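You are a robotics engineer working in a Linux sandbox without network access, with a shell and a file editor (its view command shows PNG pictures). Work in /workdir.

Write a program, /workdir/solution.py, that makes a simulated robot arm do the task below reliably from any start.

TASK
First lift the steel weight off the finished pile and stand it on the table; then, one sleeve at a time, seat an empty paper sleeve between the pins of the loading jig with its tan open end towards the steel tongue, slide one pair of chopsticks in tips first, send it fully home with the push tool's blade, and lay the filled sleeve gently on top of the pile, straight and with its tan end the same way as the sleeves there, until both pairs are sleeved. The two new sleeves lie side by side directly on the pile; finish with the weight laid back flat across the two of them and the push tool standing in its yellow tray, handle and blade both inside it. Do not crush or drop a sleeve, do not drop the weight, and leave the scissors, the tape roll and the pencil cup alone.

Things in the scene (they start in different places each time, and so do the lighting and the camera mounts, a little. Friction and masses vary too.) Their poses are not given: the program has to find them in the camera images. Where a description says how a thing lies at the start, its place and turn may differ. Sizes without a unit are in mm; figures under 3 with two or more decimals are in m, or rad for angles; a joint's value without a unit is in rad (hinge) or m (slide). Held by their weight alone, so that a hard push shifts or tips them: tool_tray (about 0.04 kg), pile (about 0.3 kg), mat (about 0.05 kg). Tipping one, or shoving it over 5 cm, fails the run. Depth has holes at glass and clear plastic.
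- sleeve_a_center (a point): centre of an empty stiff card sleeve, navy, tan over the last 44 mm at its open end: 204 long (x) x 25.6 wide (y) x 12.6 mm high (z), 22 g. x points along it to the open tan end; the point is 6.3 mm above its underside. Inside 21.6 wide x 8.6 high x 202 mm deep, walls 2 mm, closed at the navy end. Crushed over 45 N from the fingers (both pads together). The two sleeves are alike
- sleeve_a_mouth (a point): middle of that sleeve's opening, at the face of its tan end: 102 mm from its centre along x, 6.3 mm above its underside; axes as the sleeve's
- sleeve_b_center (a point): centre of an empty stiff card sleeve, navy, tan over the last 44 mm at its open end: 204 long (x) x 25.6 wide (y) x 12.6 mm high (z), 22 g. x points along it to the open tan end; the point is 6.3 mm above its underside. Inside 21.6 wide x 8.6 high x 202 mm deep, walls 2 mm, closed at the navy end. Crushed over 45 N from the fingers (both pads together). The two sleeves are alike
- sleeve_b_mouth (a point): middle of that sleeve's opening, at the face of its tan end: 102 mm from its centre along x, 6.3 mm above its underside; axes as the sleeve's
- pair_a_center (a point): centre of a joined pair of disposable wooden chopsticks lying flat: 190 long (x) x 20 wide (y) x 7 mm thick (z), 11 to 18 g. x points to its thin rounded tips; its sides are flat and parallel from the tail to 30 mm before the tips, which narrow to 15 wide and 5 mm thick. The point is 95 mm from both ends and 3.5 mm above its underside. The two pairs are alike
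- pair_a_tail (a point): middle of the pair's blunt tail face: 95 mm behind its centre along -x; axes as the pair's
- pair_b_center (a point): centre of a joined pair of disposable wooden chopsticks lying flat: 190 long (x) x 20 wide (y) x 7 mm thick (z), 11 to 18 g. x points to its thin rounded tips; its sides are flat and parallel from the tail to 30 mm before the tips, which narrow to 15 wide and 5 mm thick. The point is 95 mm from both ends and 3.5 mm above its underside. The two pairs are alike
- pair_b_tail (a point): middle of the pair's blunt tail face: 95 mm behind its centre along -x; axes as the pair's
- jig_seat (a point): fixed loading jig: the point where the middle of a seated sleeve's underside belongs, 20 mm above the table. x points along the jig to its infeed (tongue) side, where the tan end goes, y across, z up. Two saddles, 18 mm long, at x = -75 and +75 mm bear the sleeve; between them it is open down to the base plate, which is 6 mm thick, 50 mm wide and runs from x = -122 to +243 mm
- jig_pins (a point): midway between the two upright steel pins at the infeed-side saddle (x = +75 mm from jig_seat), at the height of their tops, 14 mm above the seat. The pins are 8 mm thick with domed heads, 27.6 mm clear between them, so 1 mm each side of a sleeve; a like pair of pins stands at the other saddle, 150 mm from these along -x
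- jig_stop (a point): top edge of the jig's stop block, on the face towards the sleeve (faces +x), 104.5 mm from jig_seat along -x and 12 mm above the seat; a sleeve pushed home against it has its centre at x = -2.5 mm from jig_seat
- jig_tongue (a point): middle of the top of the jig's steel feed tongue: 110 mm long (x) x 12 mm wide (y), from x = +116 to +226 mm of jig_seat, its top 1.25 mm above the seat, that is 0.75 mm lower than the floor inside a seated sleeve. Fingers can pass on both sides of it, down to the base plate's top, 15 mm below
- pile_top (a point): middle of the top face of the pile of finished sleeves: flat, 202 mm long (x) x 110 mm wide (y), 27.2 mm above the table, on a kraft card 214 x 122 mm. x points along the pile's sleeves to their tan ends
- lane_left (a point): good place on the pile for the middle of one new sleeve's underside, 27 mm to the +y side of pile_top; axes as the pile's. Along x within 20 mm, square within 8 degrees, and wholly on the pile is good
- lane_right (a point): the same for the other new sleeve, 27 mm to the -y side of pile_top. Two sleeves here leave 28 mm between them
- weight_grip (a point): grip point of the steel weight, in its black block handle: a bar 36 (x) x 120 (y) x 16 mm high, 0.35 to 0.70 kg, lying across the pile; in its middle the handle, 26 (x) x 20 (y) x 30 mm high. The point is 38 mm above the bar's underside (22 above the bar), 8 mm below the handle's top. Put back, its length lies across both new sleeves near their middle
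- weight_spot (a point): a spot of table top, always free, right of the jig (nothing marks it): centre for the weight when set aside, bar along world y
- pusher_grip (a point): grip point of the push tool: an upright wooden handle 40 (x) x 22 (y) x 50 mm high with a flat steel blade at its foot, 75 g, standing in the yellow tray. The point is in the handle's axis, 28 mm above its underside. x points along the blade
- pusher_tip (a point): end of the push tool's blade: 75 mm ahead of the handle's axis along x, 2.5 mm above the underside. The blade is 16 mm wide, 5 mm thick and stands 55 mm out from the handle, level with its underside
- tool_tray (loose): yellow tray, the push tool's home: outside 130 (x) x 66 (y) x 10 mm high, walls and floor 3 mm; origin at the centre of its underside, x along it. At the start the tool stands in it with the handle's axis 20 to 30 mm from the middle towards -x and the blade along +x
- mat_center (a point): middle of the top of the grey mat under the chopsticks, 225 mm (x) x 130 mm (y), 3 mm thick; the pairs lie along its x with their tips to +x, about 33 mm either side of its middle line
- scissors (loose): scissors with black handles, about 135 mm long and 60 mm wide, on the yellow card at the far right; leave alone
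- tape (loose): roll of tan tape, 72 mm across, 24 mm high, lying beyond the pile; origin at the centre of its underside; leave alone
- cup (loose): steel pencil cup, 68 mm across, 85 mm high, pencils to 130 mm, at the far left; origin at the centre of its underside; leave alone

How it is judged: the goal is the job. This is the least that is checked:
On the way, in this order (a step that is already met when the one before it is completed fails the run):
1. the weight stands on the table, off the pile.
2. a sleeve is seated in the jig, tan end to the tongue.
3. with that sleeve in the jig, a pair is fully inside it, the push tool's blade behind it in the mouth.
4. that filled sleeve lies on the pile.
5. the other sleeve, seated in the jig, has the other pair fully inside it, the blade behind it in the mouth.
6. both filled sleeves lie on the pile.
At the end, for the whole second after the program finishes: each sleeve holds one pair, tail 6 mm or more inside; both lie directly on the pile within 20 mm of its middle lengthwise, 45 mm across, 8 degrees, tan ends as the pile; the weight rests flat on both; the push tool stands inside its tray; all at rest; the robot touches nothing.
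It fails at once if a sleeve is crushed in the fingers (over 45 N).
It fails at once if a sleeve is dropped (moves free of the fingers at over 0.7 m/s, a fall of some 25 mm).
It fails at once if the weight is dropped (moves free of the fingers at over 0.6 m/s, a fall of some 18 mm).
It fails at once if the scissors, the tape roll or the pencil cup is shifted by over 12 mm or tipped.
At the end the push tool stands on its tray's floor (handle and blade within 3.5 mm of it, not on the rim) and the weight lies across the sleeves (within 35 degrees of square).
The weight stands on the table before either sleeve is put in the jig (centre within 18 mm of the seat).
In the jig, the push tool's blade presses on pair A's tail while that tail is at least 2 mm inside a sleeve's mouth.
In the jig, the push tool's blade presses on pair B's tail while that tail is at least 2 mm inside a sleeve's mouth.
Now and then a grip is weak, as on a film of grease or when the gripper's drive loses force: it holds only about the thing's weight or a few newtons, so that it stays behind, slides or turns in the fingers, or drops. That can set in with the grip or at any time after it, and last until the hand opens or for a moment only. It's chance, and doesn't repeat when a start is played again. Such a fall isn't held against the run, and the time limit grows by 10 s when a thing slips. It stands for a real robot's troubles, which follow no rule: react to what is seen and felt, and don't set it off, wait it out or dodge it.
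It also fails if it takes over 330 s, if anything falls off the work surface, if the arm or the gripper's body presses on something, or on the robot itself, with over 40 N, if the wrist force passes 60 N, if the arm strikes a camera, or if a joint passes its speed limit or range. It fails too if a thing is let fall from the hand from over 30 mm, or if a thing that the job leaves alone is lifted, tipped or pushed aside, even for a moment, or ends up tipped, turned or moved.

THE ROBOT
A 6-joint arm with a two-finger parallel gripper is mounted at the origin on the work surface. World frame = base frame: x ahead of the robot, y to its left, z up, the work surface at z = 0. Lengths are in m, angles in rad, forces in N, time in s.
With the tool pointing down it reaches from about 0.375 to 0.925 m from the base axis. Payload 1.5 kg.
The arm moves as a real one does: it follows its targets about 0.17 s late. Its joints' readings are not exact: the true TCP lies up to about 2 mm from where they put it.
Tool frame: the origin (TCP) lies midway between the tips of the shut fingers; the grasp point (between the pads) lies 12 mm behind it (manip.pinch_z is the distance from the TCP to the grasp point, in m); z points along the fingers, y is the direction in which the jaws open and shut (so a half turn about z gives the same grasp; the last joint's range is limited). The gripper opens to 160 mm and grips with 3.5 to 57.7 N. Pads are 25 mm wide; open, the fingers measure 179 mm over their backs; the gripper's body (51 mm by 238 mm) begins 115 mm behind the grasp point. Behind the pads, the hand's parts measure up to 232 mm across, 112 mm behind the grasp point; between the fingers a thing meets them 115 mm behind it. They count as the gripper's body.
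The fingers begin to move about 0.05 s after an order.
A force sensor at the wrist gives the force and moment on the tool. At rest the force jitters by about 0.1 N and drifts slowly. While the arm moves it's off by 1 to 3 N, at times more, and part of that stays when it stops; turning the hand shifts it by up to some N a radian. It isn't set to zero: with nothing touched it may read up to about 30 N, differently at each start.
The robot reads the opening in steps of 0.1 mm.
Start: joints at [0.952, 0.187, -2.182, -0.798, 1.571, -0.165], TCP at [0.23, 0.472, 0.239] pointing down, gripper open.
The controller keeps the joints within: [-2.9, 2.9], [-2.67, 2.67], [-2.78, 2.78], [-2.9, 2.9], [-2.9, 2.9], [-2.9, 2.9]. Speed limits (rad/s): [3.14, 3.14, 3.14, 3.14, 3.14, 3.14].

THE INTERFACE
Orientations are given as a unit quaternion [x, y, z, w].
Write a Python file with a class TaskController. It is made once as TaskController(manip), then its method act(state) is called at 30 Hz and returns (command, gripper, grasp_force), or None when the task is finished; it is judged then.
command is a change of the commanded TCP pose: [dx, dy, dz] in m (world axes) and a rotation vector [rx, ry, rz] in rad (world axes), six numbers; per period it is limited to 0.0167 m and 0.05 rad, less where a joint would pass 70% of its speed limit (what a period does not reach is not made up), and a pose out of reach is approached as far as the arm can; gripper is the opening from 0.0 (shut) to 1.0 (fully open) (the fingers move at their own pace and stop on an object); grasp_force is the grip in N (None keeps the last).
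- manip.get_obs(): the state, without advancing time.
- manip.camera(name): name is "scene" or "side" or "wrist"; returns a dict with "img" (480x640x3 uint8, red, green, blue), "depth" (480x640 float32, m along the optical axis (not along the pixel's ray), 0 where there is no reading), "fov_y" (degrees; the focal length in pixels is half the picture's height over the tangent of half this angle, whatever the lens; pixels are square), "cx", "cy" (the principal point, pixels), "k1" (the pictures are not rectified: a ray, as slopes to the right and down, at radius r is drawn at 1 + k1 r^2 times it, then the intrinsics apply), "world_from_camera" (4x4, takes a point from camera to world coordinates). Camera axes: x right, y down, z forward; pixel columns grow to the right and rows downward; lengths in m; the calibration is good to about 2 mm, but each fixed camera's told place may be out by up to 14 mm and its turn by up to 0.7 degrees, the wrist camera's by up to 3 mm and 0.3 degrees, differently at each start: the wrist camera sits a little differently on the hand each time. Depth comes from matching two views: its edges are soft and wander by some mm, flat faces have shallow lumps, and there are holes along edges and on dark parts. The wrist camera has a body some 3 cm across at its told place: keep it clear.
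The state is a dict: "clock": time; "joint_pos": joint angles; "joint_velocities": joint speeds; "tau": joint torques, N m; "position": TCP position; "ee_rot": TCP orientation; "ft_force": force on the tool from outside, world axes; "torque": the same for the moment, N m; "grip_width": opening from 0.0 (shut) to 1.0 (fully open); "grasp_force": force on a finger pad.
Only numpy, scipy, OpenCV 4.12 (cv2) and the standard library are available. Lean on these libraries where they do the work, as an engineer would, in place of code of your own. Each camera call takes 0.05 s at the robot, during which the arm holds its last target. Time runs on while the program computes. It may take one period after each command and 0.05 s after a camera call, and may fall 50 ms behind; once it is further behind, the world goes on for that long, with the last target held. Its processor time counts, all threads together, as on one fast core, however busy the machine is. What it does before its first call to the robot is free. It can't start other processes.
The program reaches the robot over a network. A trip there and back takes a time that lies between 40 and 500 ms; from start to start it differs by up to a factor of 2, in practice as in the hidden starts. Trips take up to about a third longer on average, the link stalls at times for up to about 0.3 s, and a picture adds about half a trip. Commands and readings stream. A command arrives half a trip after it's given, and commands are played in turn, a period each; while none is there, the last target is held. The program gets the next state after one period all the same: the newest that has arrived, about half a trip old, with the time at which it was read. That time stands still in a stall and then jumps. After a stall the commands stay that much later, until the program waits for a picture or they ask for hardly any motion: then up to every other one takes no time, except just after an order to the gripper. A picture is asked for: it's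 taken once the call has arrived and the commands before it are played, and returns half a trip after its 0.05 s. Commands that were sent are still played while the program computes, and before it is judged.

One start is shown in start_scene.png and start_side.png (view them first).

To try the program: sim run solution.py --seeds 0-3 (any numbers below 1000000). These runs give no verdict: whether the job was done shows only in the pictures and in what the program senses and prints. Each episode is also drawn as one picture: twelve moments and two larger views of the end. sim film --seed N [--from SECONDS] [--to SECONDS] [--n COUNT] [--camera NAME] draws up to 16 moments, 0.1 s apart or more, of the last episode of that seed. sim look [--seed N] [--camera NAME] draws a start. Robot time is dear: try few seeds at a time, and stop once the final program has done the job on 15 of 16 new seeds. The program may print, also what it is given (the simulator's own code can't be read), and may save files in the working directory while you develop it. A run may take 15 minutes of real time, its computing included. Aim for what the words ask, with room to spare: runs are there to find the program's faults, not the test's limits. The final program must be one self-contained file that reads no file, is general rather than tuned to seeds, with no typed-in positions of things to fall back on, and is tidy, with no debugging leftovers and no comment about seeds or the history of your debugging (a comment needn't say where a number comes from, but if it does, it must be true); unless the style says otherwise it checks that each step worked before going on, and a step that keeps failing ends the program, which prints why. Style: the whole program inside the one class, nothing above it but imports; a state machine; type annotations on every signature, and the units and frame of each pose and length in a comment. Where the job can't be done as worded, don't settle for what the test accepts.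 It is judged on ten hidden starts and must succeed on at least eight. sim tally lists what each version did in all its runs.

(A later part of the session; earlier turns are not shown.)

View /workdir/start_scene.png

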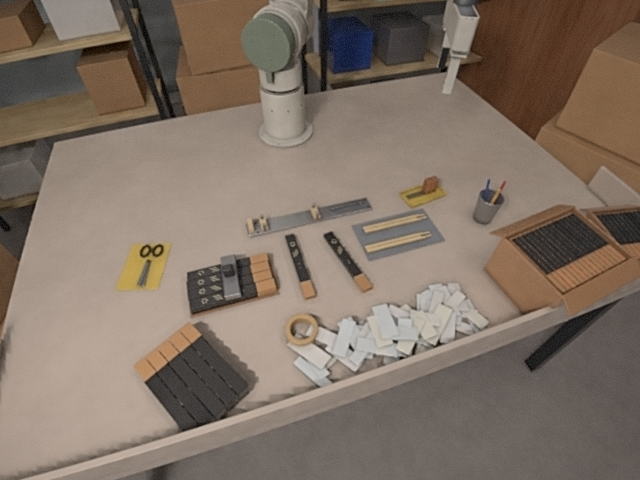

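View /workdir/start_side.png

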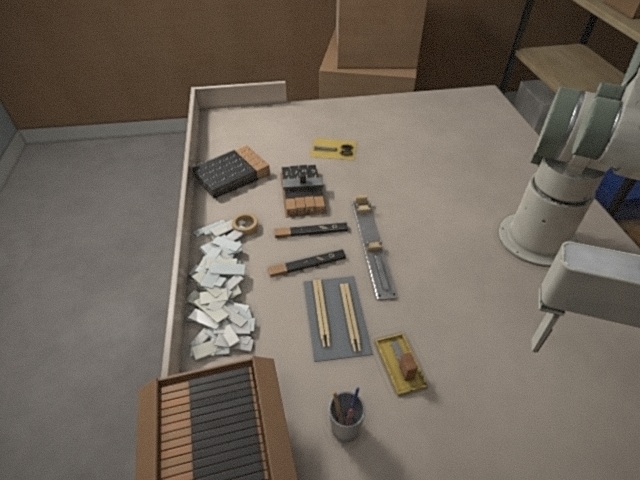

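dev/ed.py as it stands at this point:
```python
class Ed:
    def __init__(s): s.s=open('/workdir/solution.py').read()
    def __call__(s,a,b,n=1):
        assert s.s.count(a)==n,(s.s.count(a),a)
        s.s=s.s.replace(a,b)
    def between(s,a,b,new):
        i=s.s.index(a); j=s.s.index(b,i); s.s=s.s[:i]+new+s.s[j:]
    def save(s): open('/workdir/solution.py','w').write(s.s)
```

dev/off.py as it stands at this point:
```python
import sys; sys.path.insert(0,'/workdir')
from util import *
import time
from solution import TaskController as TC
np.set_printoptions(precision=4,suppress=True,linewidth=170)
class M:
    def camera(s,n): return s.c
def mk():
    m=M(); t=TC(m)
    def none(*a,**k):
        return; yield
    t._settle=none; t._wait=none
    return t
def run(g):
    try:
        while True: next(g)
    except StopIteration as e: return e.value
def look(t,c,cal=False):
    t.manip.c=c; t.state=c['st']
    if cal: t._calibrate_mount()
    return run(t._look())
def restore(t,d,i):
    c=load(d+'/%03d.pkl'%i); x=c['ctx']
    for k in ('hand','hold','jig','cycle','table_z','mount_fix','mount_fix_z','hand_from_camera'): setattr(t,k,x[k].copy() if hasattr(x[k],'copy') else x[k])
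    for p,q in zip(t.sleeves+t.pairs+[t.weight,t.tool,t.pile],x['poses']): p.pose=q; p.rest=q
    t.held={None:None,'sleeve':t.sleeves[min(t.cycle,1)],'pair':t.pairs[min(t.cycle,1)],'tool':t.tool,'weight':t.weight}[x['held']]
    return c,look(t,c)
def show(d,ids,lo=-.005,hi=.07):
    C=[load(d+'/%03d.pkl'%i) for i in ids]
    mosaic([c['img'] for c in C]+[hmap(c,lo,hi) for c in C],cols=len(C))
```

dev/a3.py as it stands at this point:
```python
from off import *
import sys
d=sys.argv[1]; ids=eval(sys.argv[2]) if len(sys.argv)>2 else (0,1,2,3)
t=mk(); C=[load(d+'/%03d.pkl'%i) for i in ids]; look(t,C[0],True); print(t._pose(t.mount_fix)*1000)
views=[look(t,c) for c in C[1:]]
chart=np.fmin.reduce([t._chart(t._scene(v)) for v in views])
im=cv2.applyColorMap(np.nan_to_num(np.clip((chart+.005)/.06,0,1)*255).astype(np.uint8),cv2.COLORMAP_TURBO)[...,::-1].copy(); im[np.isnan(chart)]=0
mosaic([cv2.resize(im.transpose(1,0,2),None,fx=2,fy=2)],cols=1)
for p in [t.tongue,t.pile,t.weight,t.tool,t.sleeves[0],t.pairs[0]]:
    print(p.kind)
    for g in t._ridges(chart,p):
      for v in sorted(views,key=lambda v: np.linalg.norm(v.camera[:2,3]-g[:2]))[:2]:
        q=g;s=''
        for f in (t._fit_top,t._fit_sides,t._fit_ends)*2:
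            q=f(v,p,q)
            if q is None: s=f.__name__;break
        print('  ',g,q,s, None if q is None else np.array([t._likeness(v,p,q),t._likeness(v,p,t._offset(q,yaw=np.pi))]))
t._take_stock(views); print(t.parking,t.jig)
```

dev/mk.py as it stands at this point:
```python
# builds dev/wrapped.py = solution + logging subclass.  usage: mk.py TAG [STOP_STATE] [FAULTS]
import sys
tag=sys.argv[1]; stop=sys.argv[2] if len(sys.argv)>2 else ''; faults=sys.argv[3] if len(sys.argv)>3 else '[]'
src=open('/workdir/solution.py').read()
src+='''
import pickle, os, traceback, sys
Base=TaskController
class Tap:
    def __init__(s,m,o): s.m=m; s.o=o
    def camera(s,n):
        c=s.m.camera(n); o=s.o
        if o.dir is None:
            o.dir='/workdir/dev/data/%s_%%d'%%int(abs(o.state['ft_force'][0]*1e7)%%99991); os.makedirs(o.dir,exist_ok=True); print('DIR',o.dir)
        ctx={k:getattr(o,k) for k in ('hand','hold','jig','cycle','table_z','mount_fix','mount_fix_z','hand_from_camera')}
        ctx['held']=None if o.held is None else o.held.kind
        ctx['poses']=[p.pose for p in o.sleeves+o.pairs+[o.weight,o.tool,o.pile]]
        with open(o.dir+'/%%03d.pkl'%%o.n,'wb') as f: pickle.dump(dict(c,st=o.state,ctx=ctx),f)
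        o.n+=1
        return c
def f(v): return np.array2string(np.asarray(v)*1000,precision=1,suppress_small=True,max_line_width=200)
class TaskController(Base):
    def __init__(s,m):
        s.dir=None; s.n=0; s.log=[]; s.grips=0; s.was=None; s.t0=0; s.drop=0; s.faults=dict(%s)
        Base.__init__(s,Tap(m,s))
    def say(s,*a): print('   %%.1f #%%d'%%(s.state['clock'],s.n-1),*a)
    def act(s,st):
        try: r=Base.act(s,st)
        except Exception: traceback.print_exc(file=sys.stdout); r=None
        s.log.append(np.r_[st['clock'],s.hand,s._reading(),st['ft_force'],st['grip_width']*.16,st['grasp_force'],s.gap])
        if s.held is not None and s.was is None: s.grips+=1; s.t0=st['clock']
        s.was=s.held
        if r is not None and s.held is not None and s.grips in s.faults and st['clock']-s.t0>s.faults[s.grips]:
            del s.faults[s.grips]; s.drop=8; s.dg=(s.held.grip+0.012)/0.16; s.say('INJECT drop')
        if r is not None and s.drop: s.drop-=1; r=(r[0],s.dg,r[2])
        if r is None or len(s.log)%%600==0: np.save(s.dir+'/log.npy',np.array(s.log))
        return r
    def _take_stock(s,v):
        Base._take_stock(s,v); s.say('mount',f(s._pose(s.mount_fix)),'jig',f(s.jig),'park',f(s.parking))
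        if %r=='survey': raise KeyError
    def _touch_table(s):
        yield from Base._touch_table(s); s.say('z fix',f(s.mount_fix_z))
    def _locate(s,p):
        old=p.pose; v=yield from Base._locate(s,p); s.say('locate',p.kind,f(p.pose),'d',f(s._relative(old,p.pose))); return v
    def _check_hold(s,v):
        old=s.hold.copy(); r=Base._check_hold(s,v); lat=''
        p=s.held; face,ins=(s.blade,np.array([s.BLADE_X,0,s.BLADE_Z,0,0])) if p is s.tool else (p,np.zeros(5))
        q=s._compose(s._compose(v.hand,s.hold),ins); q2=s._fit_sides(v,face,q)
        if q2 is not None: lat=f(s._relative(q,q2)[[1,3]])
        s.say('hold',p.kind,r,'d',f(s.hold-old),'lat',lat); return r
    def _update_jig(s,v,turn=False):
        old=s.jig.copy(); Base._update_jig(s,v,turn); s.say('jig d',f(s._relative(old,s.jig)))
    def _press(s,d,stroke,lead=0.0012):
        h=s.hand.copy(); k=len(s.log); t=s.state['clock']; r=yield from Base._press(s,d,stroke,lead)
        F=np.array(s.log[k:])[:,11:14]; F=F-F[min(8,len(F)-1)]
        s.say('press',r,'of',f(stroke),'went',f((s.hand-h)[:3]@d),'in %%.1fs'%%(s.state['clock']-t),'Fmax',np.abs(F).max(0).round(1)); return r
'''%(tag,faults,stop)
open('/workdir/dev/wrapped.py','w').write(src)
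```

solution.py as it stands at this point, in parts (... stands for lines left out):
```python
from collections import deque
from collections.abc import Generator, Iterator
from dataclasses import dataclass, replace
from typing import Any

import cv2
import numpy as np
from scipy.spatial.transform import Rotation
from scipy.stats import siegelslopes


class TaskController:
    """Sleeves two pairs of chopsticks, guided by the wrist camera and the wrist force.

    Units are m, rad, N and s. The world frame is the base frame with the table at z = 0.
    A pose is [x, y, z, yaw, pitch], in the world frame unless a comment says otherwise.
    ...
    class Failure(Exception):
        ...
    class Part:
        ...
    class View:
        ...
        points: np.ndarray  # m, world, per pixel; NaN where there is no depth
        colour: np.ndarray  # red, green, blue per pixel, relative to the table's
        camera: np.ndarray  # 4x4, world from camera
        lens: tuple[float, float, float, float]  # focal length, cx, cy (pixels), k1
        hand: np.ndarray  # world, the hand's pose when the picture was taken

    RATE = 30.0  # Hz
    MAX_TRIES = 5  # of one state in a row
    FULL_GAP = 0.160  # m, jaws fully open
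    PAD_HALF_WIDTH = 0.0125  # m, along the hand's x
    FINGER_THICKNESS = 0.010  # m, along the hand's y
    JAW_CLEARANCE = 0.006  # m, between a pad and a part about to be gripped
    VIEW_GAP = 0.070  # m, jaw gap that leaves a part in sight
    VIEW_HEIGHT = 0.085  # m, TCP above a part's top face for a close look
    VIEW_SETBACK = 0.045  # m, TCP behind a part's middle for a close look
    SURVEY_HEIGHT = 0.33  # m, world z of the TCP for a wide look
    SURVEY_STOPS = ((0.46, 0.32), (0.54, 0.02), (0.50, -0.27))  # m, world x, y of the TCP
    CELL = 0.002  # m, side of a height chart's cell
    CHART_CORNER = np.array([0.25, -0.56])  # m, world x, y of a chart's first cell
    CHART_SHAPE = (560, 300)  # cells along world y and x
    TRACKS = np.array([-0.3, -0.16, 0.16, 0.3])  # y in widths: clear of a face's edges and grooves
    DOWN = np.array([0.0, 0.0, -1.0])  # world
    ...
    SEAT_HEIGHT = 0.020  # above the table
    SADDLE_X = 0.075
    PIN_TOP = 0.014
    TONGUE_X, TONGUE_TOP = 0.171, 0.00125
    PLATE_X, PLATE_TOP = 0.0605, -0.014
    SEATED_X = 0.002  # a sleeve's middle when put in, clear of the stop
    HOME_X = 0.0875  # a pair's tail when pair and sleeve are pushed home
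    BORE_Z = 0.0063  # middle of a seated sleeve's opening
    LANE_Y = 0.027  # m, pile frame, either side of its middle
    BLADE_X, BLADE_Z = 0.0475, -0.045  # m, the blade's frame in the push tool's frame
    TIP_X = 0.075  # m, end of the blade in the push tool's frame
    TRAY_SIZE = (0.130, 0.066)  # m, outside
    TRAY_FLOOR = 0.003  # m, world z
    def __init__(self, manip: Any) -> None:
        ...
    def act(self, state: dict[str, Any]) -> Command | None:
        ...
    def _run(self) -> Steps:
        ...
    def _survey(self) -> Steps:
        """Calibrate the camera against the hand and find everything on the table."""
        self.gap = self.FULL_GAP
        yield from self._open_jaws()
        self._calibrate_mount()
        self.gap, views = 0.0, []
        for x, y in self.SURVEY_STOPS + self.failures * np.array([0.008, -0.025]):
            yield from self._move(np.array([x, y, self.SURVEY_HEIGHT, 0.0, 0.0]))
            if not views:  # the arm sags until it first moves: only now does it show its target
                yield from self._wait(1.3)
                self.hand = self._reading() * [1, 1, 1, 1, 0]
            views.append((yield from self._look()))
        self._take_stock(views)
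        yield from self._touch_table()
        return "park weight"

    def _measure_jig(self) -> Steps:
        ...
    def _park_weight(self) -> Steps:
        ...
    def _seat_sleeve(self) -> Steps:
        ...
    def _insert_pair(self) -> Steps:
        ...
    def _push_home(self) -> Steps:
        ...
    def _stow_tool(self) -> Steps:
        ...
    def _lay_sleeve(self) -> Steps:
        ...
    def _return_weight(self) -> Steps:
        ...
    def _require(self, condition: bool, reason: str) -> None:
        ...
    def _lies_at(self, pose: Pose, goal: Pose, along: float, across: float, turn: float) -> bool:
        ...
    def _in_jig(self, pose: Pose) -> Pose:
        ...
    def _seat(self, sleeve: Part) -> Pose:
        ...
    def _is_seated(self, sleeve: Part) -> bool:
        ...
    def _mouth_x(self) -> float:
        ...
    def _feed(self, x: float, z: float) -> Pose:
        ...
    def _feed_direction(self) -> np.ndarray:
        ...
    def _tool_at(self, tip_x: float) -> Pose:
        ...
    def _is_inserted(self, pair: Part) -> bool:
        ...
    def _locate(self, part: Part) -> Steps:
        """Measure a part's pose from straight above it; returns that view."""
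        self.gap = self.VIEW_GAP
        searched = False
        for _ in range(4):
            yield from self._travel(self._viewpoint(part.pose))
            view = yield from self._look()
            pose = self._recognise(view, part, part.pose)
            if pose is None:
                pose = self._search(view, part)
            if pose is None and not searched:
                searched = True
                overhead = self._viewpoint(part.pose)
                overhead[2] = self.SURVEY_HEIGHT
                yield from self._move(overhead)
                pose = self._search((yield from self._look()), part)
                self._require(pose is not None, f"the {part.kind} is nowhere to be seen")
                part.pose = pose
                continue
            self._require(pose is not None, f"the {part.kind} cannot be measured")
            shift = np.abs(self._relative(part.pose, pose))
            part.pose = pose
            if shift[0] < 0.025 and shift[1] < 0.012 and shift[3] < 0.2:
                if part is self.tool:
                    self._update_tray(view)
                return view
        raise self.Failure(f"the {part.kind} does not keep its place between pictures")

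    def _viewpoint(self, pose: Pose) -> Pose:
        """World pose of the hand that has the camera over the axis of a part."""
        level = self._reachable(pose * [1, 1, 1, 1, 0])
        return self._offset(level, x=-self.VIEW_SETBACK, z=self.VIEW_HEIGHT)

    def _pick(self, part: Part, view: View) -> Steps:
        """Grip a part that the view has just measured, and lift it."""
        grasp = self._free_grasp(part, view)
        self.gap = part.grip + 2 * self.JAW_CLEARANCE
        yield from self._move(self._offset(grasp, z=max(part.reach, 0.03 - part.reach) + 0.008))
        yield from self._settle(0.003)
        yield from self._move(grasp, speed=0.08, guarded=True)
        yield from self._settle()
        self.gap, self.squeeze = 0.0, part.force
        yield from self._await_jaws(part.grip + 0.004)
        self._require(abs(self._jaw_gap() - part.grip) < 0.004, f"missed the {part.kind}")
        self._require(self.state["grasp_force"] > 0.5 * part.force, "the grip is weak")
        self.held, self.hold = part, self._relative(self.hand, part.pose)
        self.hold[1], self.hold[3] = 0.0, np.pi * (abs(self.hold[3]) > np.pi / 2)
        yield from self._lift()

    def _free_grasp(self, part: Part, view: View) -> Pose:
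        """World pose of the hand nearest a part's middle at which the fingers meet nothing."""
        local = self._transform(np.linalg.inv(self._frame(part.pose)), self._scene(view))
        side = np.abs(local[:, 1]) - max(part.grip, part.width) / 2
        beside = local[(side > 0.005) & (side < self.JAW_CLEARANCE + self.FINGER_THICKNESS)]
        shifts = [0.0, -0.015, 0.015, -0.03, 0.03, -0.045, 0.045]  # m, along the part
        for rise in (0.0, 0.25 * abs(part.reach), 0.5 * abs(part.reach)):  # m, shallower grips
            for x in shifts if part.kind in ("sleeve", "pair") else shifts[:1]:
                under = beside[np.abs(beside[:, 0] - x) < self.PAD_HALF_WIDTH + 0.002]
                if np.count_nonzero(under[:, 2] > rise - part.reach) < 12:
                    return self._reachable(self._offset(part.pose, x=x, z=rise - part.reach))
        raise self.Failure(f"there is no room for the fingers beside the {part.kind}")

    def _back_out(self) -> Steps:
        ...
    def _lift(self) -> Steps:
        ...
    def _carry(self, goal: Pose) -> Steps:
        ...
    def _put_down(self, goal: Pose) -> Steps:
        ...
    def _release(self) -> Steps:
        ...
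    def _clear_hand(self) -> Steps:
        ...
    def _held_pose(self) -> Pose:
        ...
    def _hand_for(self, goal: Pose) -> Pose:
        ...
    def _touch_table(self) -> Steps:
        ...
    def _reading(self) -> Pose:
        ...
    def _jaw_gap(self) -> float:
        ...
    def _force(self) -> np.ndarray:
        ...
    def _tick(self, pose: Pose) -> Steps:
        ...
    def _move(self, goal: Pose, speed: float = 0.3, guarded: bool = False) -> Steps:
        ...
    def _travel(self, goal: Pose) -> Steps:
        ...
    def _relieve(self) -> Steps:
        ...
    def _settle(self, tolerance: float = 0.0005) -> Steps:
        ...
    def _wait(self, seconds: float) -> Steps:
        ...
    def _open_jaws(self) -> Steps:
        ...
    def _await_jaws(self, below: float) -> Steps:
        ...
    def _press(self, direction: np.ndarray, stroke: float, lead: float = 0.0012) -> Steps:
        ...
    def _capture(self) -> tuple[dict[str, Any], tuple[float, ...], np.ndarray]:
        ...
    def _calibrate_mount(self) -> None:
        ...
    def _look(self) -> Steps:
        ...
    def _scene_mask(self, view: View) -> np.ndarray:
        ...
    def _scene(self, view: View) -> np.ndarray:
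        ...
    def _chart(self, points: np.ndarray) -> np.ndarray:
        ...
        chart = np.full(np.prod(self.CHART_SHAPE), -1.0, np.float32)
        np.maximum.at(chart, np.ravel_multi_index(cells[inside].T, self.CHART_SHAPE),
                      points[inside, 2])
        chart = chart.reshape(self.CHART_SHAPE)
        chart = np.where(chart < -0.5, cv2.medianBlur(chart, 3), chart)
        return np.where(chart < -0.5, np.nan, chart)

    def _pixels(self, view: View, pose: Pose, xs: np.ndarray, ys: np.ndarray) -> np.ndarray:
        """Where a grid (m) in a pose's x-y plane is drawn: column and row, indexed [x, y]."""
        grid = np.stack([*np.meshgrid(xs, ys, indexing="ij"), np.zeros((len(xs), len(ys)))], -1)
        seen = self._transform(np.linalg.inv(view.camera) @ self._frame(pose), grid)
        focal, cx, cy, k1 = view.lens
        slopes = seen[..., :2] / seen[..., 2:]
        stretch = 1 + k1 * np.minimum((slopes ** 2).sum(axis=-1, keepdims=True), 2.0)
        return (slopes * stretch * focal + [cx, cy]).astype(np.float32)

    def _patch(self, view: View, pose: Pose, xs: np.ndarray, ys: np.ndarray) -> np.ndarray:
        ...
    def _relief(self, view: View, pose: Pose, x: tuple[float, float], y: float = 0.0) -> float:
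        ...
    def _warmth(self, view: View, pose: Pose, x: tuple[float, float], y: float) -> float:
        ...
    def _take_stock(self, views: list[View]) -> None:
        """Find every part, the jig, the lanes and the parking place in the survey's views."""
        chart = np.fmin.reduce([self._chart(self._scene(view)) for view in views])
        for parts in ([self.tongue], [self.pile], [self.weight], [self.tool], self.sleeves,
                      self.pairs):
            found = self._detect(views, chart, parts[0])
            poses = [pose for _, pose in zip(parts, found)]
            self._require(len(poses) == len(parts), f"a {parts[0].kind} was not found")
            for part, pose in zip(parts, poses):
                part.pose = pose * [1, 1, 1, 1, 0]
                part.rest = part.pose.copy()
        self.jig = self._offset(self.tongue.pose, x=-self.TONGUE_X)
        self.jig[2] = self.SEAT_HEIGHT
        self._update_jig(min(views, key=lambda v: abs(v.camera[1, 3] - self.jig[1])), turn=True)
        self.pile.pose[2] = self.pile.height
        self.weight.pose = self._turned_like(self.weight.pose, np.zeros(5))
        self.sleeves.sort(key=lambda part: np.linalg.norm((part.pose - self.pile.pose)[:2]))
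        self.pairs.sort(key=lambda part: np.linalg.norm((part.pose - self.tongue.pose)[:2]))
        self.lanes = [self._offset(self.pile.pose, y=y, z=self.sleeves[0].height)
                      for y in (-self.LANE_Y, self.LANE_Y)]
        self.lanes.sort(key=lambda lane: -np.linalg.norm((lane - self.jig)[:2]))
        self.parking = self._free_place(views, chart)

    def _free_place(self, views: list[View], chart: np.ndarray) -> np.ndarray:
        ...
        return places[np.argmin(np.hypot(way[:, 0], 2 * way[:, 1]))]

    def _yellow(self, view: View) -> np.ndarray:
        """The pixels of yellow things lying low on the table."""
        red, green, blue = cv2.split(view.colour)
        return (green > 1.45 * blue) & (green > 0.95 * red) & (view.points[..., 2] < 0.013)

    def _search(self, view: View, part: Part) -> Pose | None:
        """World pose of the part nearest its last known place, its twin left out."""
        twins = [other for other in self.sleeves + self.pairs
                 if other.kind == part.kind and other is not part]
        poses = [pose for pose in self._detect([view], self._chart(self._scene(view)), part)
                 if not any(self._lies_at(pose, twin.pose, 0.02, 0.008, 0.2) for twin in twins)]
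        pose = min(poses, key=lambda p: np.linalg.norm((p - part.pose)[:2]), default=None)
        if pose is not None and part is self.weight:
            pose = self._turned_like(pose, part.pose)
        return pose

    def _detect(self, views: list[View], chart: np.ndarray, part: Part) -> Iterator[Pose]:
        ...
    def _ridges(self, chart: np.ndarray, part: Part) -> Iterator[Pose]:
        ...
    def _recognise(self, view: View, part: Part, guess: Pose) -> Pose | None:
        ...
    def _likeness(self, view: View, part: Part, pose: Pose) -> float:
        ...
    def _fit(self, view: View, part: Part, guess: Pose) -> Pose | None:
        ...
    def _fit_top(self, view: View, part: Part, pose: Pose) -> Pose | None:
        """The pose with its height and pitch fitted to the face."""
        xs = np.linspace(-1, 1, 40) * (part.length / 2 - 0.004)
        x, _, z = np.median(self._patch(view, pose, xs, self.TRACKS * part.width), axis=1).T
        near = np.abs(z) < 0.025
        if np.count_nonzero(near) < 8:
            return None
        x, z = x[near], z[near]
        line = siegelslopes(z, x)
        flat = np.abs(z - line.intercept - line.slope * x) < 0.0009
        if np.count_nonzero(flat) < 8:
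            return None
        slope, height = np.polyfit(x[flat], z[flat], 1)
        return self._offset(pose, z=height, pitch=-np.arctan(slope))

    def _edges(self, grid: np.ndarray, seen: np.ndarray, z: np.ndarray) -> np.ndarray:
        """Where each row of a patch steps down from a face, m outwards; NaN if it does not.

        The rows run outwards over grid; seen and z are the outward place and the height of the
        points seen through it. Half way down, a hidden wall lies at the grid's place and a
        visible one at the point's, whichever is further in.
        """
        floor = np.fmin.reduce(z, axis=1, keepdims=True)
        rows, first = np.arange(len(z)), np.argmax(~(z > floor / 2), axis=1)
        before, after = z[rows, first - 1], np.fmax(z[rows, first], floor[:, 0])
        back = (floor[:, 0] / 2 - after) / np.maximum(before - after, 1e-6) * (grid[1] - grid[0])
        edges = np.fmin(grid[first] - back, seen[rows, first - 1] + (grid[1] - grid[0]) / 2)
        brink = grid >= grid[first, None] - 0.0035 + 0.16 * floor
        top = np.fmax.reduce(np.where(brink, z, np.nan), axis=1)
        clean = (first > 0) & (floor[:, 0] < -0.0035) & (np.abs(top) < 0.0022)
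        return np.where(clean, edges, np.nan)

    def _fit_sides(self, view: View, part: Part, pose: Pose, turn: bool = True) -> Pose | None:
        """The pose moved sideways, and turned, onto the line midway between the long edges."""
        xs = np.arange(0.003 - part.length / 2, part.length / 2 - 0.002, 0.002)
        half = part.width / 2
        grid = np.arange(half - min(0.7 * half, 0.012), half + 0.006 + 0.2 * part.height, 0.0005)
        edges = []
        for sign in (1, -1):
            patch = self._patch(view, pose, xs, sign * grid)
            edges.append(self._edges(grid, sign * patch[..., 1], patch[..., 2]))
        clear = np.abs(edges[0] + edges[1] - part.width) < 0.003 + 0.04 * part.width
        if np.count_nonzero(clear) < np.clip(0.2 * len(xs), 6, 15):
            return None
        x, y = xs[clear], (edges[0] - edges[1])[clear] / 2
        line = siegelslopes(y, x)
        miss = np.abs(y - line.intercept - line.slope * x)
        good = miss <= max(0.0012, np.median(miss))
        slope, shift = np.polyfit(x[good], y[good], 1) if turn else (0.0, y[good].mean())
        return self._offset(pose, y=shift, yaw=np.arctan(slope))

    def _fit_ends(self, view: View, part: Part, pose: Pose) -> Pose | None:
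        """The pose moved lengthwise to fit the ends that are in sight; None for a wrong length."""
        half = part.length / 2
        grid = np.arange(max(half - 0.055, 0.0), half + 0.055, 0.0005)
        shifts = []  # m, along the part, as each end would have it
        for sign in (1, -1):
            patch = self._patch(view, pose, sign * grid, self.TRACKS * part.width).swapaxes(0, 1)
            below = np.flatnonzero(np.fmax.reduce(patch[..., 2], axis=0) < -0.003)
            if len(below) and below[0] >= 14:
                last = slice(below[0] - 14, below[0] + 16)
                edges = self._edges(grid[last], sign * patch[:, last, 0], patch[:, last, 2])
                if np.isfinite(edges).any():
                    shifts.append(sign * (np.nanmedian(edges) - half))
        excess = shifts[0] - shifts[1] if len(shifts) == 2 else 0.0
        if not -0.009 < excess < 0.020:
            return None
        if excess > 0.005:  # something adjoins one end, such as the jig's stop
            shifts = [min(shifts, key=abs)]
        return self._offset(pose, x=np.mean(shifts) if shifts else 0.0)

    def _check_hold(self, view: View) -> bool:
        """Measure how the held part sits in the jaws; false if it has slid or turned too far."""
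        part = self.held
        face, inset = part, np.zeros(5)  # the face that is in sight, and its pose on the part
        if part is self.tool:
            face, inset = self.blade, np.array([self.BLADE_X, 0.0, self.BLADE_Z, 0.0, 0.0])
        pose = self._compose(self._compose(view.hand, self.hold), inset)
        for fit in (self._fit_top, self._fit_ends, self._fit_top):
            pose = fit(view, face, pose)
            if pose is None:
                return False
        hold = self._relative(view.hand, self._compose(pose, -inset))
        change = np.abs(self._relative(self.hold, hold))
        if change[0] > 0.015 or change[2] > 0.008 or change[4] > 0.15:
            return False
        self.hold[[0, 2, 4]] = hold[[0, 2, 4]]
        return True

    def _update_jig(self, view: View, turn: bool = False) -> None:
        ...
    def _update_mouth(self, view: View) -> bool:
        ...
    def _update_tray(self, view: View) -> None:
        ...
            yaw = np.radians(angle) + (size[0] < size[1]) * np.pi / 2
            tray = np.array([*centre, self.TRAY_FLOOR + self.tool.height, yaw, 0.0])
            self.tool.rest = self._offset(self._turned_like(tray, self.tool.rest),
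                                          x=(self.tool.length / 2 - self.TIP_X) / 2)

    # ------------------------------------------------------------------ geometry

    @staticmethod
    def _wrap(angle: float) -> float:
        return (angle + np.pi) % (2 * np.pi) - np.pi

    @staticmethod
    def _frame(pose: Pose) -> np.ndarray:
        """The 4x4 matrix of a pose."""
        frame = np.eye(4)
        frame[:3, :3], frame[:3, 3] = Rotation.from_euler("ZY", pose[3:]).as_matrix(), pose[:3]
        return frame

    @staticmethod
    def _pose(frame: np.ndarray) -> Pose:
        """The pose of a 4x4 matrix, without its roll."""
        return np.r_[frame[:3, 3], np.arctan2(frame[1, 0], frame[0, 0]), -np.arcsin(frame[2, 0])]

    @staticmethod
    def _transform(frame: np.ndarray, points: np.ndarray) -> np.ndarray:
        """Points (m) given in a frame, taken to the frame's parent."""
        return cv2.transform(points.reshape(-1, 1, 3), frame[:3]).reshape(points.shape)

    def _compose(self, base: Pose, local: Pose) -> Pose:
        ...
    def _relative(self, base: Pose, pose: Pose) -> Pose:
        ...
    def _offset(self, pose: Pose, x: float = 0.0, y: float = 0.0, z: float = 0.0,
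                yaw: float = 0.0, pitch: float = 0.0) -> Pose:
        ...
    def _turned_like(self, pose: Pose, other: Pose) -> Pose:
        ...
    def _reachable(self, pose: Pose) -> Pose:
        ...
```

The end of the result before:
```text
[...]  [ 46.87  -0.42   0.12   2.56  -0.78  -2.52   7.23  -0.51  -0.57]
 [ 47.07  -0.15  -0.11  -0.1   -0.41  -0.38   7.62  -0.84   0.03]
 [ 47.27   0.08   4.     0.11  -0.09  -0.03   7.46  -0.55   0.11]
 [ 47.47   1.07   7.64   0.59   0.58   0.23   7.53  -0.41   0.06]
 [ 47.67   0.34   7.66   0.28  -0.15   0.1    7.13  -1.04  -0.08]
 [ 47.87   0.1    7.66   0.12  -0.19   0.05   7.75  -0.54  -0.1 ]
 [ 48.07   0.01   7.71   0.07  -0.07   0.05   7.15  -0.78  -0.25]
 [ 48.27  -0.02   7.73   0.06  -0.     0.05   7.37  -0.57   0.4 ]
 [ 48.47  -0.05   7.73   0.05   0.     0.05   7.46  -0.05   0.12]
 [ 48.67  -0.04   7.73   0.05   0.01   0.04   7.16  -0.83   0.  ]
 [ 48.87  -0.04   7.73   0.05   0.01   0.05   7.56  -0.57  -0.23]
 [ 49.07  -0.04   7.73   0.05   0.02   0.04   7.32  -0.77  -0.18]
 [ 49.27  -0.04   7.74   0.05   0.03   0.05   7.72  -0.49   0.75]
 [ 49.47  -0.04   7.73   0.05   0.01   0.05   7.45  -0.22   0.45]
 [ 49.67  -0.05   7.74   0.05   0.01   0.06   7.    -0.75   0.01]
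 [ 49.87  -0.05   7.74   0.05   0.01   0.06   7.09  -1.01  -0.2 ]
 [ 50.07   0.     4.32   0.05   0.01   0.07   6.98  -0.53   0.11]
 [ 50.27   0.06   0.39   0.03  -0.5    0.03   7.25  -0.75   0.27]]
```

```bash
cd /workdir/dev; python3 - <<'E'
from ed import Ed
e=Ed()
e("from scipy.stats import siegelslopes\n","")
e.between('''        near = np.abs(z) < 0.025
''','''    def _edges(''','''        near = np.abs(z) < 0.025
        x, z = x[near], z[near]
        flat = self._collinear(x, z, 0.0006)
        if np.count_nonzero(flat) < 8:
            return None
        slope, height = np.polyfit(x[flat], z[flat], 1)
        return self._offset(pose, z=height, pitch=-np.arctan(slope))

''')
e('''        line = siegelslopes(y, x)
        miss = np.abs(y - line.intercept - line.slope * x)
        good = miss <= max(0.0012, np.median(miss))
''','''        good = self._collinear(x, y, 0.0015)
''')
e('''    @staticmethod
    def _frame(''','''    @staticmethod
    def _collinear(x: np.ndarray, y: np.ndarray, band: float) -> np.ndarray:
        """Which points lie within band (m) of the line through two of them that fits best."""
        first, second = np.nonzero(x[::2, None] + 0.005 < x[None, ::2])
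        if len(first) == 0:
            return np.zeros(len(x), bool)
        first, second = 2 * first[:, None], 2 * second[:, None]
        slopes = (y[second] - y[first]) / (x[second] - x[first])
        miss = np.minimum(np.abs(y[first] + slopes * (x - x[first]) - y), band)
        return miss[np.argmin((miss ** 2).sum(axis=1))] < band

    @staticmethod
    def _frame(''')
e("grid = np.arange(max(half - 0.055, 0.0), half + 0.055, 0.0005)","grid = np.arange(0.0, half + 0.06, 0.0005)")
e('''        if not -0.009 < excess < 0.020:''','''        if not shifts or not -0.009 < excess < 0.020:''')
e("x=np.mean(shifts) if shifts else 0.0)","x=np.mean(shifts))")
e("the ends that are in sight; None for a wrong length.","the ends in sight; None if they do not fit.")
e.between('''        for fit in (self._fit_top, self._fit_ends, self._fit_top):''','''    def _update_jig(''','''        pose = self._fit_top(view, face, pose)
        if pose is None:
            return False
        # The jaws set the yaw; an end or a side that is out of sight is taken to be unchanged.
        for fit in (self._fit_ends, self._fit_top, partial(self._fit_sides, turn=False)):
            better = fit(view, face, pose)
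            pose = pose if better is None else better
        hold = self._relative(view.hand, self._compose(pose, -inset))
        if np.any(np.abs(self._relative(self.hold, hold)) > [0.015, 0.003, 0.008, 0.1, 0.15]):
            return False
        self.hold = np.r_[hold[:3], self.hold[3], hold[4]]
        return True

''')
e("from typing import","from functools import partial\nfrom typing import")
e('''        twins = [other for other in self.sleeves + self.pairs
                 if other.kind == part.kind and other is not part]
        poses = [pose for pose in self._detect([view], self._chart(self._scene(view)), part)
''','''        twins = [other for other in self.sleeves + self.pairs[self.filled:]
                 if other.kind == part.kind and other is not part]
        poses = [pose for pose in self._detect(views, self._chart_of(views), part)
''')
e("def _search(self, view: View,","def _search(self, views: list[View],")
e('''        chart = np.fmin.reduce([self._chart(self._scene(view)) for view in views])
''','''        chart = self._chart_of(views)
''')
e('''    def _pixels(''','''    def _chart_of(self, views: list[View]) -> np.ndarray:
        """Height chart of the views together; the lowest reading has the least edge blur."""
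        return np.fmin.reduce([self._chart(self._scene(view)) for view in views])

    def _pixels(''')
e.between('''        self.gap = self.VIEW_GAP
''','''    def _viewpoint(''','''        for _ in range(4):
            self.gap = self.VIEW_GAP
            yield from self._travel(self._viewpoint(part.pose))
            view = yield from self._look()
            pose = self._recognise(view, part, part.pose)
            if pose is None:
                pose = self._search([view], part)
            if pose is None:
                part.pose = yield from self._search_widely(part)
                continue
            shift = np.abs(self._relative(part.pose, pose))
            part.pose = pose
            if shift[0] < 0.025 and shift[1] < 0.012 and shift[3] < 0.2:
                if part is self.tool:
                    self._update_tray(view)
                return view
        raise self.Failure(f"the {part.kind} cannot be measured from close by")

    def _search_widely(self, part: Part) -> Steps:
        """Look for a lost part from high above its last place, then all over; returns its pose."""
        yield from self._move(np.r_[self.hand[:2], self.SURVEY_HEIGHT - 0.08, self.hand[3:]])
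        pose = self._search([(yield from self._look())], part)
        if pose is None:
            pose = self._search((yield from self._overview()), part)
        self._require(pose is not None, f"the {part.kind} is nowhere to be seen")
        return pose

    def _overview(self) -> Steps:
        """Returns views of the whole work area, taken from slightly different places each try."""
        self.gap, views = 0.0, []
        for x, y in self.SURVEY_STOPS + self.failures * np.array([0.008, -0.025]):
            yield from self._move(np.array([x, y, self.SURVEY_HEIGHT, 0.0, 0.0]))
            views.append((yield from self._look()))
        return views

''')
e.between('''        self.gap, views = 0.0, []
        for x, y in self.SURVEY_STOPS + self.failures * np.array([0.008, -0.025]):
            yield from self._move(np.array([x, y, self.SURVEY_HEIGHT, 0.0, 0.0]))
            if not''','''        yield from self._touch_table()''','''        self.gap = 0.0
        # The arm sags until it first moves; only then does its reading show its target.
        yield from self._move(np.array([*self.SURVEY_STOPS[0], self.SURVEY_HEIGHT, 0.0, 0.0]))
        yield from self._wait(1.4)
        self.hand = self._reading() * [1, 1, 1, 1, 0]
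        self._take_stock((yield from self._overview()))
''')
e.between('''        self.gap, self.squeeze = 0.0, part.force
''','''        self.held, self.hold = part''','''        yield from self._grip(part)
''')
e('''    def _free_grasp(''','''    def _grip(self, part: Part) -> Steps:
        """Close the jaws on a part; if the pads report a weak grip, take hold afresh."""
        for _ in range(self.MAX_TRIES):
            self.gap, self.squeeze = 0.0, part.force
            yield from self._await_jaws(part.grip + 0.004)
            self._require(abs(self._jaw_gap() - part.grip) < 0.004, f"missed the {part.kind}")
            if self.state["grasp_force"] > 0.7 * part.force:
                return
            print(f"{self.state['clock']:.1f} s: weak grip on the {part.kind}, gripping again")
            self.gap = part.grip + 2 * self.JAW_CLEARANCE
            yield from self._open_jaws()
        raise self.Failure("the grip stays weak")

    def _free_grasp(''')
e("MAX_TRIES = 5","MAX_TRIES = 6")
e.save()
E
python3 -c "
from off import *
t=mk()
for d,i in (('c_85706',14),('c_85706',30),('c_78324',30),('c_91351',30),('c_91351',31),('c_85706',31)):
  c,v=restore(t,d,i);t.filled=t.cycle;p=t.pairs[t.cycle]; t0=time.time();print(p.pose,t._recognise(v,p,p.pose),time.time()-t0,t._search([v],p),time.time()-t0)
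for i in (6,10,13,16,17,18,19):
  c,v=restore(t,'c_85706',i); h=t.hold.copy(); print(t._check_hold(v),(t.hold-h)*1000)
"; python3 a3.py b_78324 | tail -1; python3 a3.py sv_316355 | tail -1
cd .. && python3 dev/mk.py d && time sim run dev/wrapped.py --seeds 5-8 > dev/out_d.txt; grep -v '^       ' dev/out_d.txt | grep -v "next is '[^d]"
```

```text
[ 0.4451  0.0429  0.0301 -1.5543 -0.    ] [ 0.4451  0.0469  0.0288 -1.5518 -0.0046] 0.005369663238525391 [ 0.4451  0.0454  0.0288 -1.5515 -0.0035] 0.0647892951965332
[ 0.4451  0.0431  0.0301 -1.5543 -0.    ] [ 0.4449  0.0477  0.029  -1.5551 -0.004 ] 0.004560232162475586 [ 0.4449  0.0477  0.029  -1.5551 -0.0038] 0.05991506576538086
[ 0.4541 -0.0171  0.0301 -1.6328  0.    ] [ 0.4543 -0.0153  0.029  -1.6326 -0.0051] 0.005691051483154297 [ 0.4543 -0.0153  0.029  -1.6325 -0.0051] 0.07015490531921387
[ 0.4526  0.0413  0.0301 -1.6339 -0.    ] [ 0.4527  0.042   0.0288 -1.635  -0.0059] 0.004582643508911133 [ 0.4527  0.042   0.0288 -1.635  -0.0058] 0.06492018699645996
[0.4571 0.1106 0.0283 1.5067 0.0071] [ 0.4522  0.0412  0.0289 -1.6339 -0.0071] 0.004675388336181641 [ 0.4522  0.041   0.0288 -1.6341 -0.0067] 0.06331491470336914
[0.4441 0.0994 0.0288 1.5866 0.0054] [ 0.4447  0.0443  0.0291 -1.5584 -0.0076] 0.005160808563232422 [ 0.4447  0.0444  0.0291 -1.5584 -0.0077] 0.06573987007141113
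True [-0.0146  0.5777 -0.1726  0.     -0.8232]
True [ 0.3328  0.2106  0.0024  0.     -0.3798]
True [ 0.0409  0.1516 -0.0669  0.     -6.3052]
True [ 0.6023 -0.0275 -0.0226  0.      7.1487]
True [-0.0161 -0.0866  0.0717  0.     -0.37  ]
True [-0.2317 -0.0345  0.0082  0.      0.7346]
True [ 0.0979  0.0736 -0.1561  0.     -2.7542]
[ 0.418 -0.346] [ 0.4466 -0.1397  0.02    1.5049 -0.    ]
[ 0.44 -0.33] [ 0.4623 -0.1169  0.02    1.5321 -0.    ]
seed 5: ran (161.1 s, 0.92 s of it while the program computed)
  peaks (forces smoothed over 0.04 s; joint_speed as a share of its limit): {'wrist_N': 20.17, 'joint_speed': 0.6}
  printed:
    DIR /workdir/dev/data/d_63352
    pair pushed 12.6 mm into the sleeve
    pair pushed 12.6 mm into the sleeve
    159.7 s: next is 'done'
seed 6: ran (169.68 s, 0.92 s of it while the program computed)
  peaks (forces smoothed over 0.04 s; joint_speed as a share of its limit): {'wrist_N': 20.14, 'joint_speed': 0.63}
  printed:
    DIR /workdir/dev/data/d_68233
    pair pushed 12.3 mm into the sleeve
    pair pushed 12.0 mm into the sleeve
    168.2 s: next is 'done'
seed 7: ran (161.4 s, 0.92 s of it while the program computed)
  peaks (forces smoothed over 0.04 s; joint_speed as a share of its limit): {'wrist_N': 20.79, 'joint_speed': 0.57}
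  printed:
    DIR /workdir/dev/data/d_32356
    pair pushed 13.2 mm into the sleeve
    pair pushed 12.9 mm into the sleeve
    160.0 s: next is 'done'
seed 8: ran (169.93 s, 1.42 s of it while the program computed)
  peaks (forces smoothed over 0.04 s; joint_speed as a share of its limit): {'wrist_N': 21.63, 'joint_speed': 0.56}
  printed:
    DIR /workdir/dev/data/d_30221
    7.4 s: 'survey' failed: a tool was not found
    pair pushed 12.8 mm into the sleeve
    89.0 s: weak grip on the sleeve, gripping again
    pair pushed 13.2 mm into the sleeve
    168.5 s: next is 'done'
seed 5 drawn, picture: /workdir/pics/film_18_5.png
seed 6 drawn, picture: /workdir/pics/film_18_6.png
seed 7 drawn, picture: /workdir/pics/film_18_7.png
seed 8 drawn, picture: /workdir/pics/film_18_8.png
4 run

real	2m32.307s
user	0m0.025s
sys	0m0.008s
```

View /workdir/pics/film_18_8.png

```bash
cd /workdir/dev; grep 'press\|hold' out_d.txt | cut -c1-110 | awk 'NR<=60'; sed -n '/seed 8: ran/,$p' out_d.txt | tail -22; python3 a3.py d_30221 2>&1| grep -A12 '^tool'
```

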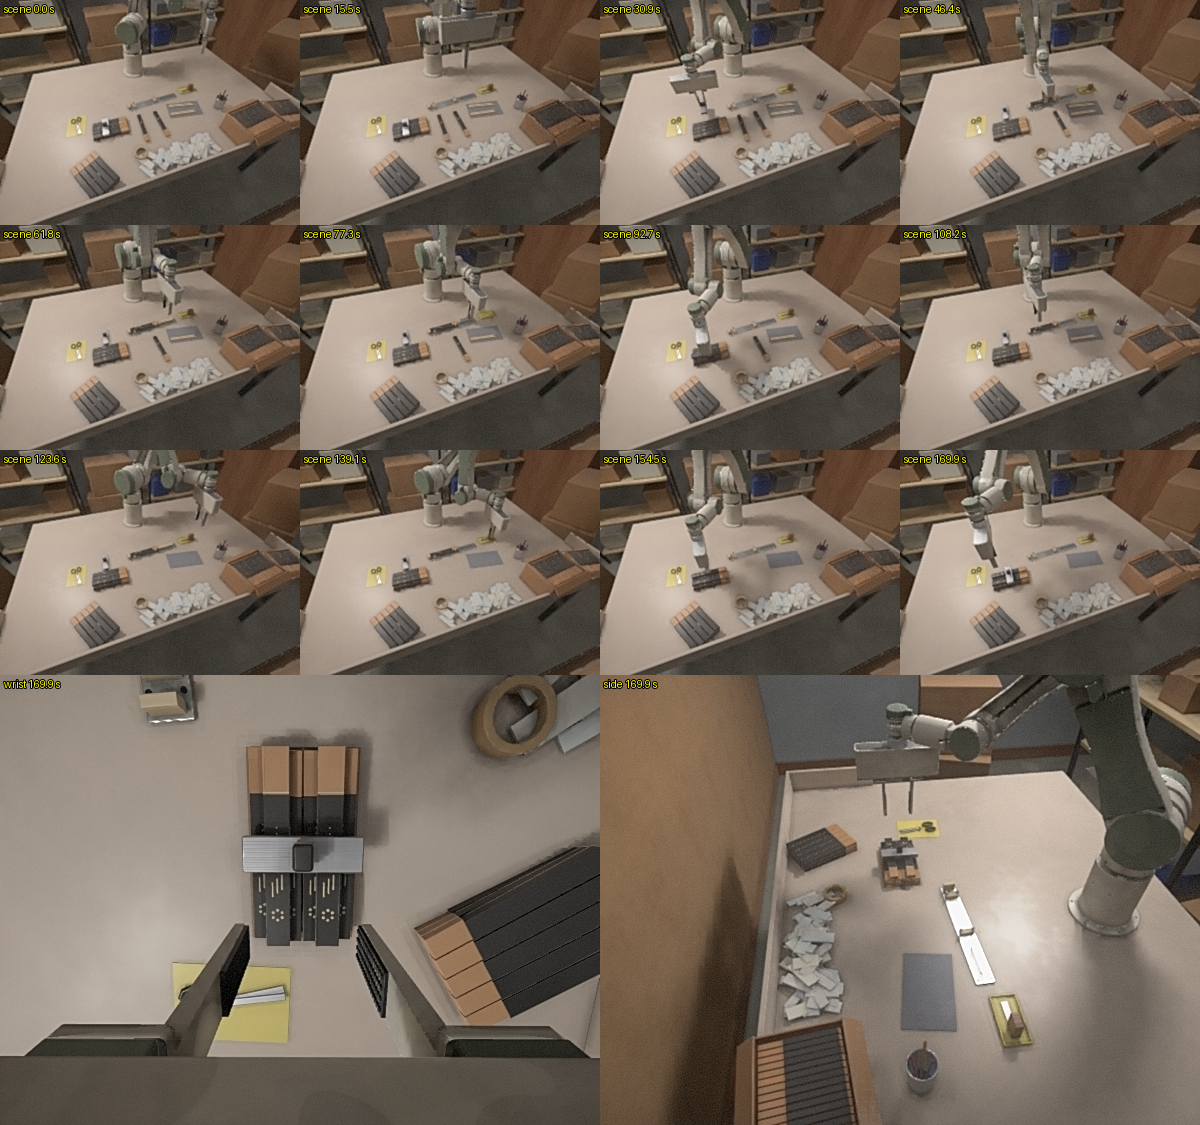

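```text
       13.7 #4 press True of 10. went 4.8 in 2.4s Fmax [ 7.3  6.5 17.9]
       19.9 #6 hold weight True d [-0.4  0.4 -0.7  0.  -1.7] lat [-0.1  2.9]
       22.9 #6 press True of 5.5 went 4. in 2.0s Fmax [ 2.4  2.4 13. ]
       34.0 #10 hold sleeve True d [-0.6  0.1 -0.4  0.   0.1] lat [-0.1  3.2]
       35.9 #10 press False of 16.5 went 16.5 in 1.7s Fmax [1.1 0.5 2.1]
       46.1 #13 hold pair True d [-0.1  0.2 -0.5  0.  -5.7] lat [-0.   1.2]
       50.0 #13 press False of 84.4 went 84.4 in 3.5s Fmax [0.9 0.9 2. ]
       58.3 #16 hold tool True d [ 0.4  0.1 -0.4  0.  -3.5] lat [-0.   0.3]
       61.2 #17 hold tool True d [0.  0.1 0.  0.  0.2] lat [-0.  -4.6]
       66.2 #17 press True of 28.8 went 25.7 in 4.8s Fmax [0.5 5.9 1.3]
       67.0 #18 hold tool True d [-0.1 -0.  -0.1  0.  -2.3] lat [-0.  -6.8]
       69.7 #19 hold tool True d [0.4 0.1 0.2 0.  4.3] lat [-0.   3.3]
       72.3 #19 press True of 5.5 went 3.5 in 1.9s Fmax [1.2 1.6 8.6]
       82.1 #22 hold sleeve True d [ 0.1  0.2 -0.4  0.  -1.2] lat [-0.   0.9]
       84.6 #22 press True of 5.5 went 4. in 2.0s Fmax [1.5 1.6 8.2]
       93.5 #25 hold sleeve True d [-0.3  0.1 -0.5  0.  -0.2] lat [-0.1  4.3]
       95.5 #25 press False of 16.5 went 16.5 in 1.7s Fmax [0.9 1.  2.3]
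       106.4 #28 hold pair True d [-0.6  0.2 -0.1  0.  -6.1] lat [-0.   2.2]
       110.3 #28 press False of 84. went 84. in 3.5s Fmax [1.1 1.  2. ]
       118.5 #31 hold tool True d [ 0.   0.3 -0.4  0.   0.7] lat [-0.  -0.3]
       121.3 #32 hold tool True d [ 0.  -0.1 -0.   0.   0.9] lat [-0. -5.]
       126.2 #32 press True of 28.7 went 25.8 in 4.7s Fmax [0.5 5.8 1.4]
       127.1 #33 hold tool True d [0.1 0.  0.2 0.  3.1] lat [-0.  -4.2]
       129.7 #34 hold tool True d [ 0.2  0.  -0.2  0.  -4.1] lat [-0.  -6.2]
       132.8 #34 press True of 5.5 went 3.7 in 2.3s Fmax [2.  1.7 9.7]
       142.5 #37 hold sleeve True d [ 0.1  0.1 -0.5  0.  -0.3] lat [ 0.  -0.3]
       145.0 #37 press True of 5.5 went 4.1 in 2.0s Fmax [1.6 1.6 8.9]
       153.7 #40 hold weight True d [-0.4  0.3 -0.6  0.  -1.7] lat [ 0.1 -2.9]
       156.2 #40 press True of 5.5 went 4. in 2.1s Fmax [ 1.7  1.3 11.7]
       14.3 #4 press True of 10. went 8.1 in 3.4s Fmax [ 9.3  7.6 16.6]
       21.0 #6 hold weight True d [-0.1  0.3 -0.7  0.   0. ] lat [-0.2  4.5]
       24.1 #6 press True of 5.5 went 4.1 in 2.1s Fmax [ 1.6  1.6 10.3]
       35.1 #10 hold sleeve True d [-0.4  0.1 -0.5  0.   0.1] lat [ 0.  -1.2]
       37.2 #10 press False of 16.5 went 16.5 in 1.8s Fmax [1.2 0.6 1.6]
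       47.9 #13 hold pair True d [ -0.7   0.2  -2.9   0.  -16.5] lat [0.  0.7]
       51.8 #13 press False of 83.8 went 83.8 in 3.6s Fmax [1.  0.7 1.7]
       61.2 #16 hold tool True d [-0.1  0.3 -0.6  0.  -5.1] lat [-0.   7.7]
       64.0 #17 hold tool True d [ 0.1 -0.2  0.   0.   1.7] lat [0.  4.2]
       69.1 #17 press True of 28.8 went 25.4 in 4.9s Fmax [0.6 6.  1.6]
       70.0 #18 hold tool True d [-0.5  0.  -0.1  0.  -3.5] lat [0.  1.3]
       73.2 #19 hold tool True d [ 0.2 -0.  -0.   0.  -1.2] lat [-0.   1.7]
       76.2 #19 press True of 5.5 went 4.3 in 2.2s Fmax [1.3 0.9 7.5]
       86.2 #22 hold sleeve True d [ 0.8  0.  -0.6  0.   1. ] lat [ 0.1 -2.9]
       89.2 #22 press True of 5.5 went 4.1 in 2.4s Fmax [1.7 1.3 7.3]
       98.4 #25 hold sleeve True d [-0.6 -0.  -0.5  0.   1.2] lat [ 0.1 -4.3]
       100.5 #25 press False of 16.5 went 16.5 in 1.8s Fmax [1.5 1.2 2.2]
       111.7 #28 hold pair True d [-0.8  0.1 -0.5  0.  -4.9] lat [ 0.  -2.3]
       115.6 #28 press False of 83.7 went 83.7 in 3.6s Fmax [1.1 1.2 1.6]
       124.9 #31 hold tool True d [-0.4  0.2 -0.6  0.  -5.3] lat [0.  0.2]
       127.8 #32 hold tool True d [-0.2  0.  -0.2  0.  -3.8] lat [-0.  -2.4]
       133.0 #32 press True of 28.4 went 24.8 in 4.9s Fmax [0.8 6.3 1.7]
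       133.9 #33 hold tool True d [ 0.1 -0.2  0.2  0.   3.6] lat [ 0.  -3.6]
       137.2 #34 hold tool True d [ 0.1  0.1 -0.   0.  -0.8] lat [0.  2.5]
       140.2 #34 press True of 5.5 went 4.2 in 2.1s Fmax [1.5 1.1 8. ]
       150.0 #37 hold sleeve True d [ 0.6  0.1 -0.6  0.   0.3] lat [ 0.1 -3.8]
       153.0 #37 press True of 5.5 went 4.1 in 2.5s Fmax [1.4 1.2 7.5]
       161.9 #40 hold weight True d [-0.5  0.3 -0.7  0.  -1.8] lat [-0.2  6.9]
       164.5 #40 press True of 5.5 went 4.1 in 2.2s Fmax [ 1.5  0.9 10.4]
       13.8 #4 press True of 10. went 5.1 in 3.1s Fmax [ 8.4  7.8 18. ]
       20.0 #6 hold weight True d [-0.6  0.3 -0.1  0.   0.1] lat [ 0.2 -6.9]
       136.0 #37 hold tool True d [-0.1 -0.1  0.   0.   0.8] lat [-0.  -1.7]
    pair pushed 13.2 mm into the sleeve
    136.0 s: next is 'stow tool'
       138.2 #38 hold tool True d [ 0.   0.1 -0.1  0.  -2.3] lat [-0.   3.2]
       140.9 #38 press True of 5.5 went 4.1 in 2.0s Fmax [ 1.5  1.5 10. ]
       142.8 #39 locate tool [  390.3   335.4    52.9 -1585.     -4.8] d [ 0.   0.6 -0.  -0.5 -4.8]
    142.8 s: next is 'lay sleeve'
       146.3 #40 locate sleeve [ 428.3  -43.    32.6 1620.8    0.5] d [-0.8  0.4 -0.  -1.   0.5]
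       151.2 #41 hold sleeve True d [ 0.6  0.1 -0.6  0.  -0.7] lat [ 0.  -0.1]
       153.7 #41 press True of 5.5 went 4. in 2.0s Fmax [1.4 1.5 7.9]
       155.4 #42 locate sleeve [ 540.5 -297.4   39.8 1544.6    0.5] d [-0.3 -0.6  0.   0.9  0.5]
    155.4 s: next is 'return weight'
       157.7 #43 locate weight [ 422.9 -308.2   16.   -80.9    1.4] d [-0.4 -0.1  0.1 -0.4 -0.2]
       162.3 #44 hold weight True d [-0.2  0.  -0.7  0.  -1.3] lat [-0.   1.2]
       164.8 #44 press True of 5.5 went 4. in 2.1s Fmax [ 2.8  1.  12.3]
       166.4 #45 locate weight [ 567.5 -298.1   55.7  -23.2    1. ] d [ 0.7 -0.3 -0.   4.   1. ]
    168.5 s: next is 'done'
seed 5 drawn, picture: /workdir/pics/film_18_5.png
seed 6 drawn, picture: /workdir/pics/film_18_6.png
seed 7 drawn, picture: /workdir/pics/film_18_7.png
seed 8 drawn, picture: /workdir/pics/film_18_8.png
4 run
tool
   [ 0.7763 -0.3676  0.0372  0.3142  0.    ] None _fit_top None
   [ 0.7763 -0.3676  0.0372  0.3142  0.    ] None _fit_sides None
   [ 0.7338 -0.431   0.0373 -1.2566  0.    ] None _fit_sides None
   [ 0.7338 -0.431   0.0373 -1.2566  0.    ] None _fit_top None
   [0.3939 0.3277 0.0498 1.5184 0.    ] None _fit_sides None
   [0.3939 0.3277 0.0498 1.5184 0.    ] None _fit_sides None
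   [ 0.735  -0.3885  0.0373  0.9948  0.    ] None _fit_sides None
   [ 0.735  -0.3885  0.0373  0.9948  0.    ] None _fit_top None
   [ 0.5664 -0.3202  0.0718 -0.0524  0.    ] None _fit_sides None
   [ 0.5664 -0.3202  0.0718 -0.0524  0.    ] None _fit_sides None
   [0.6085 0.4449 0.0535 0.9948 0.    ] None _fit_top None
   [0.6085 0.4449 0.0535 0.9948 0.    ] None _fit_top None
```

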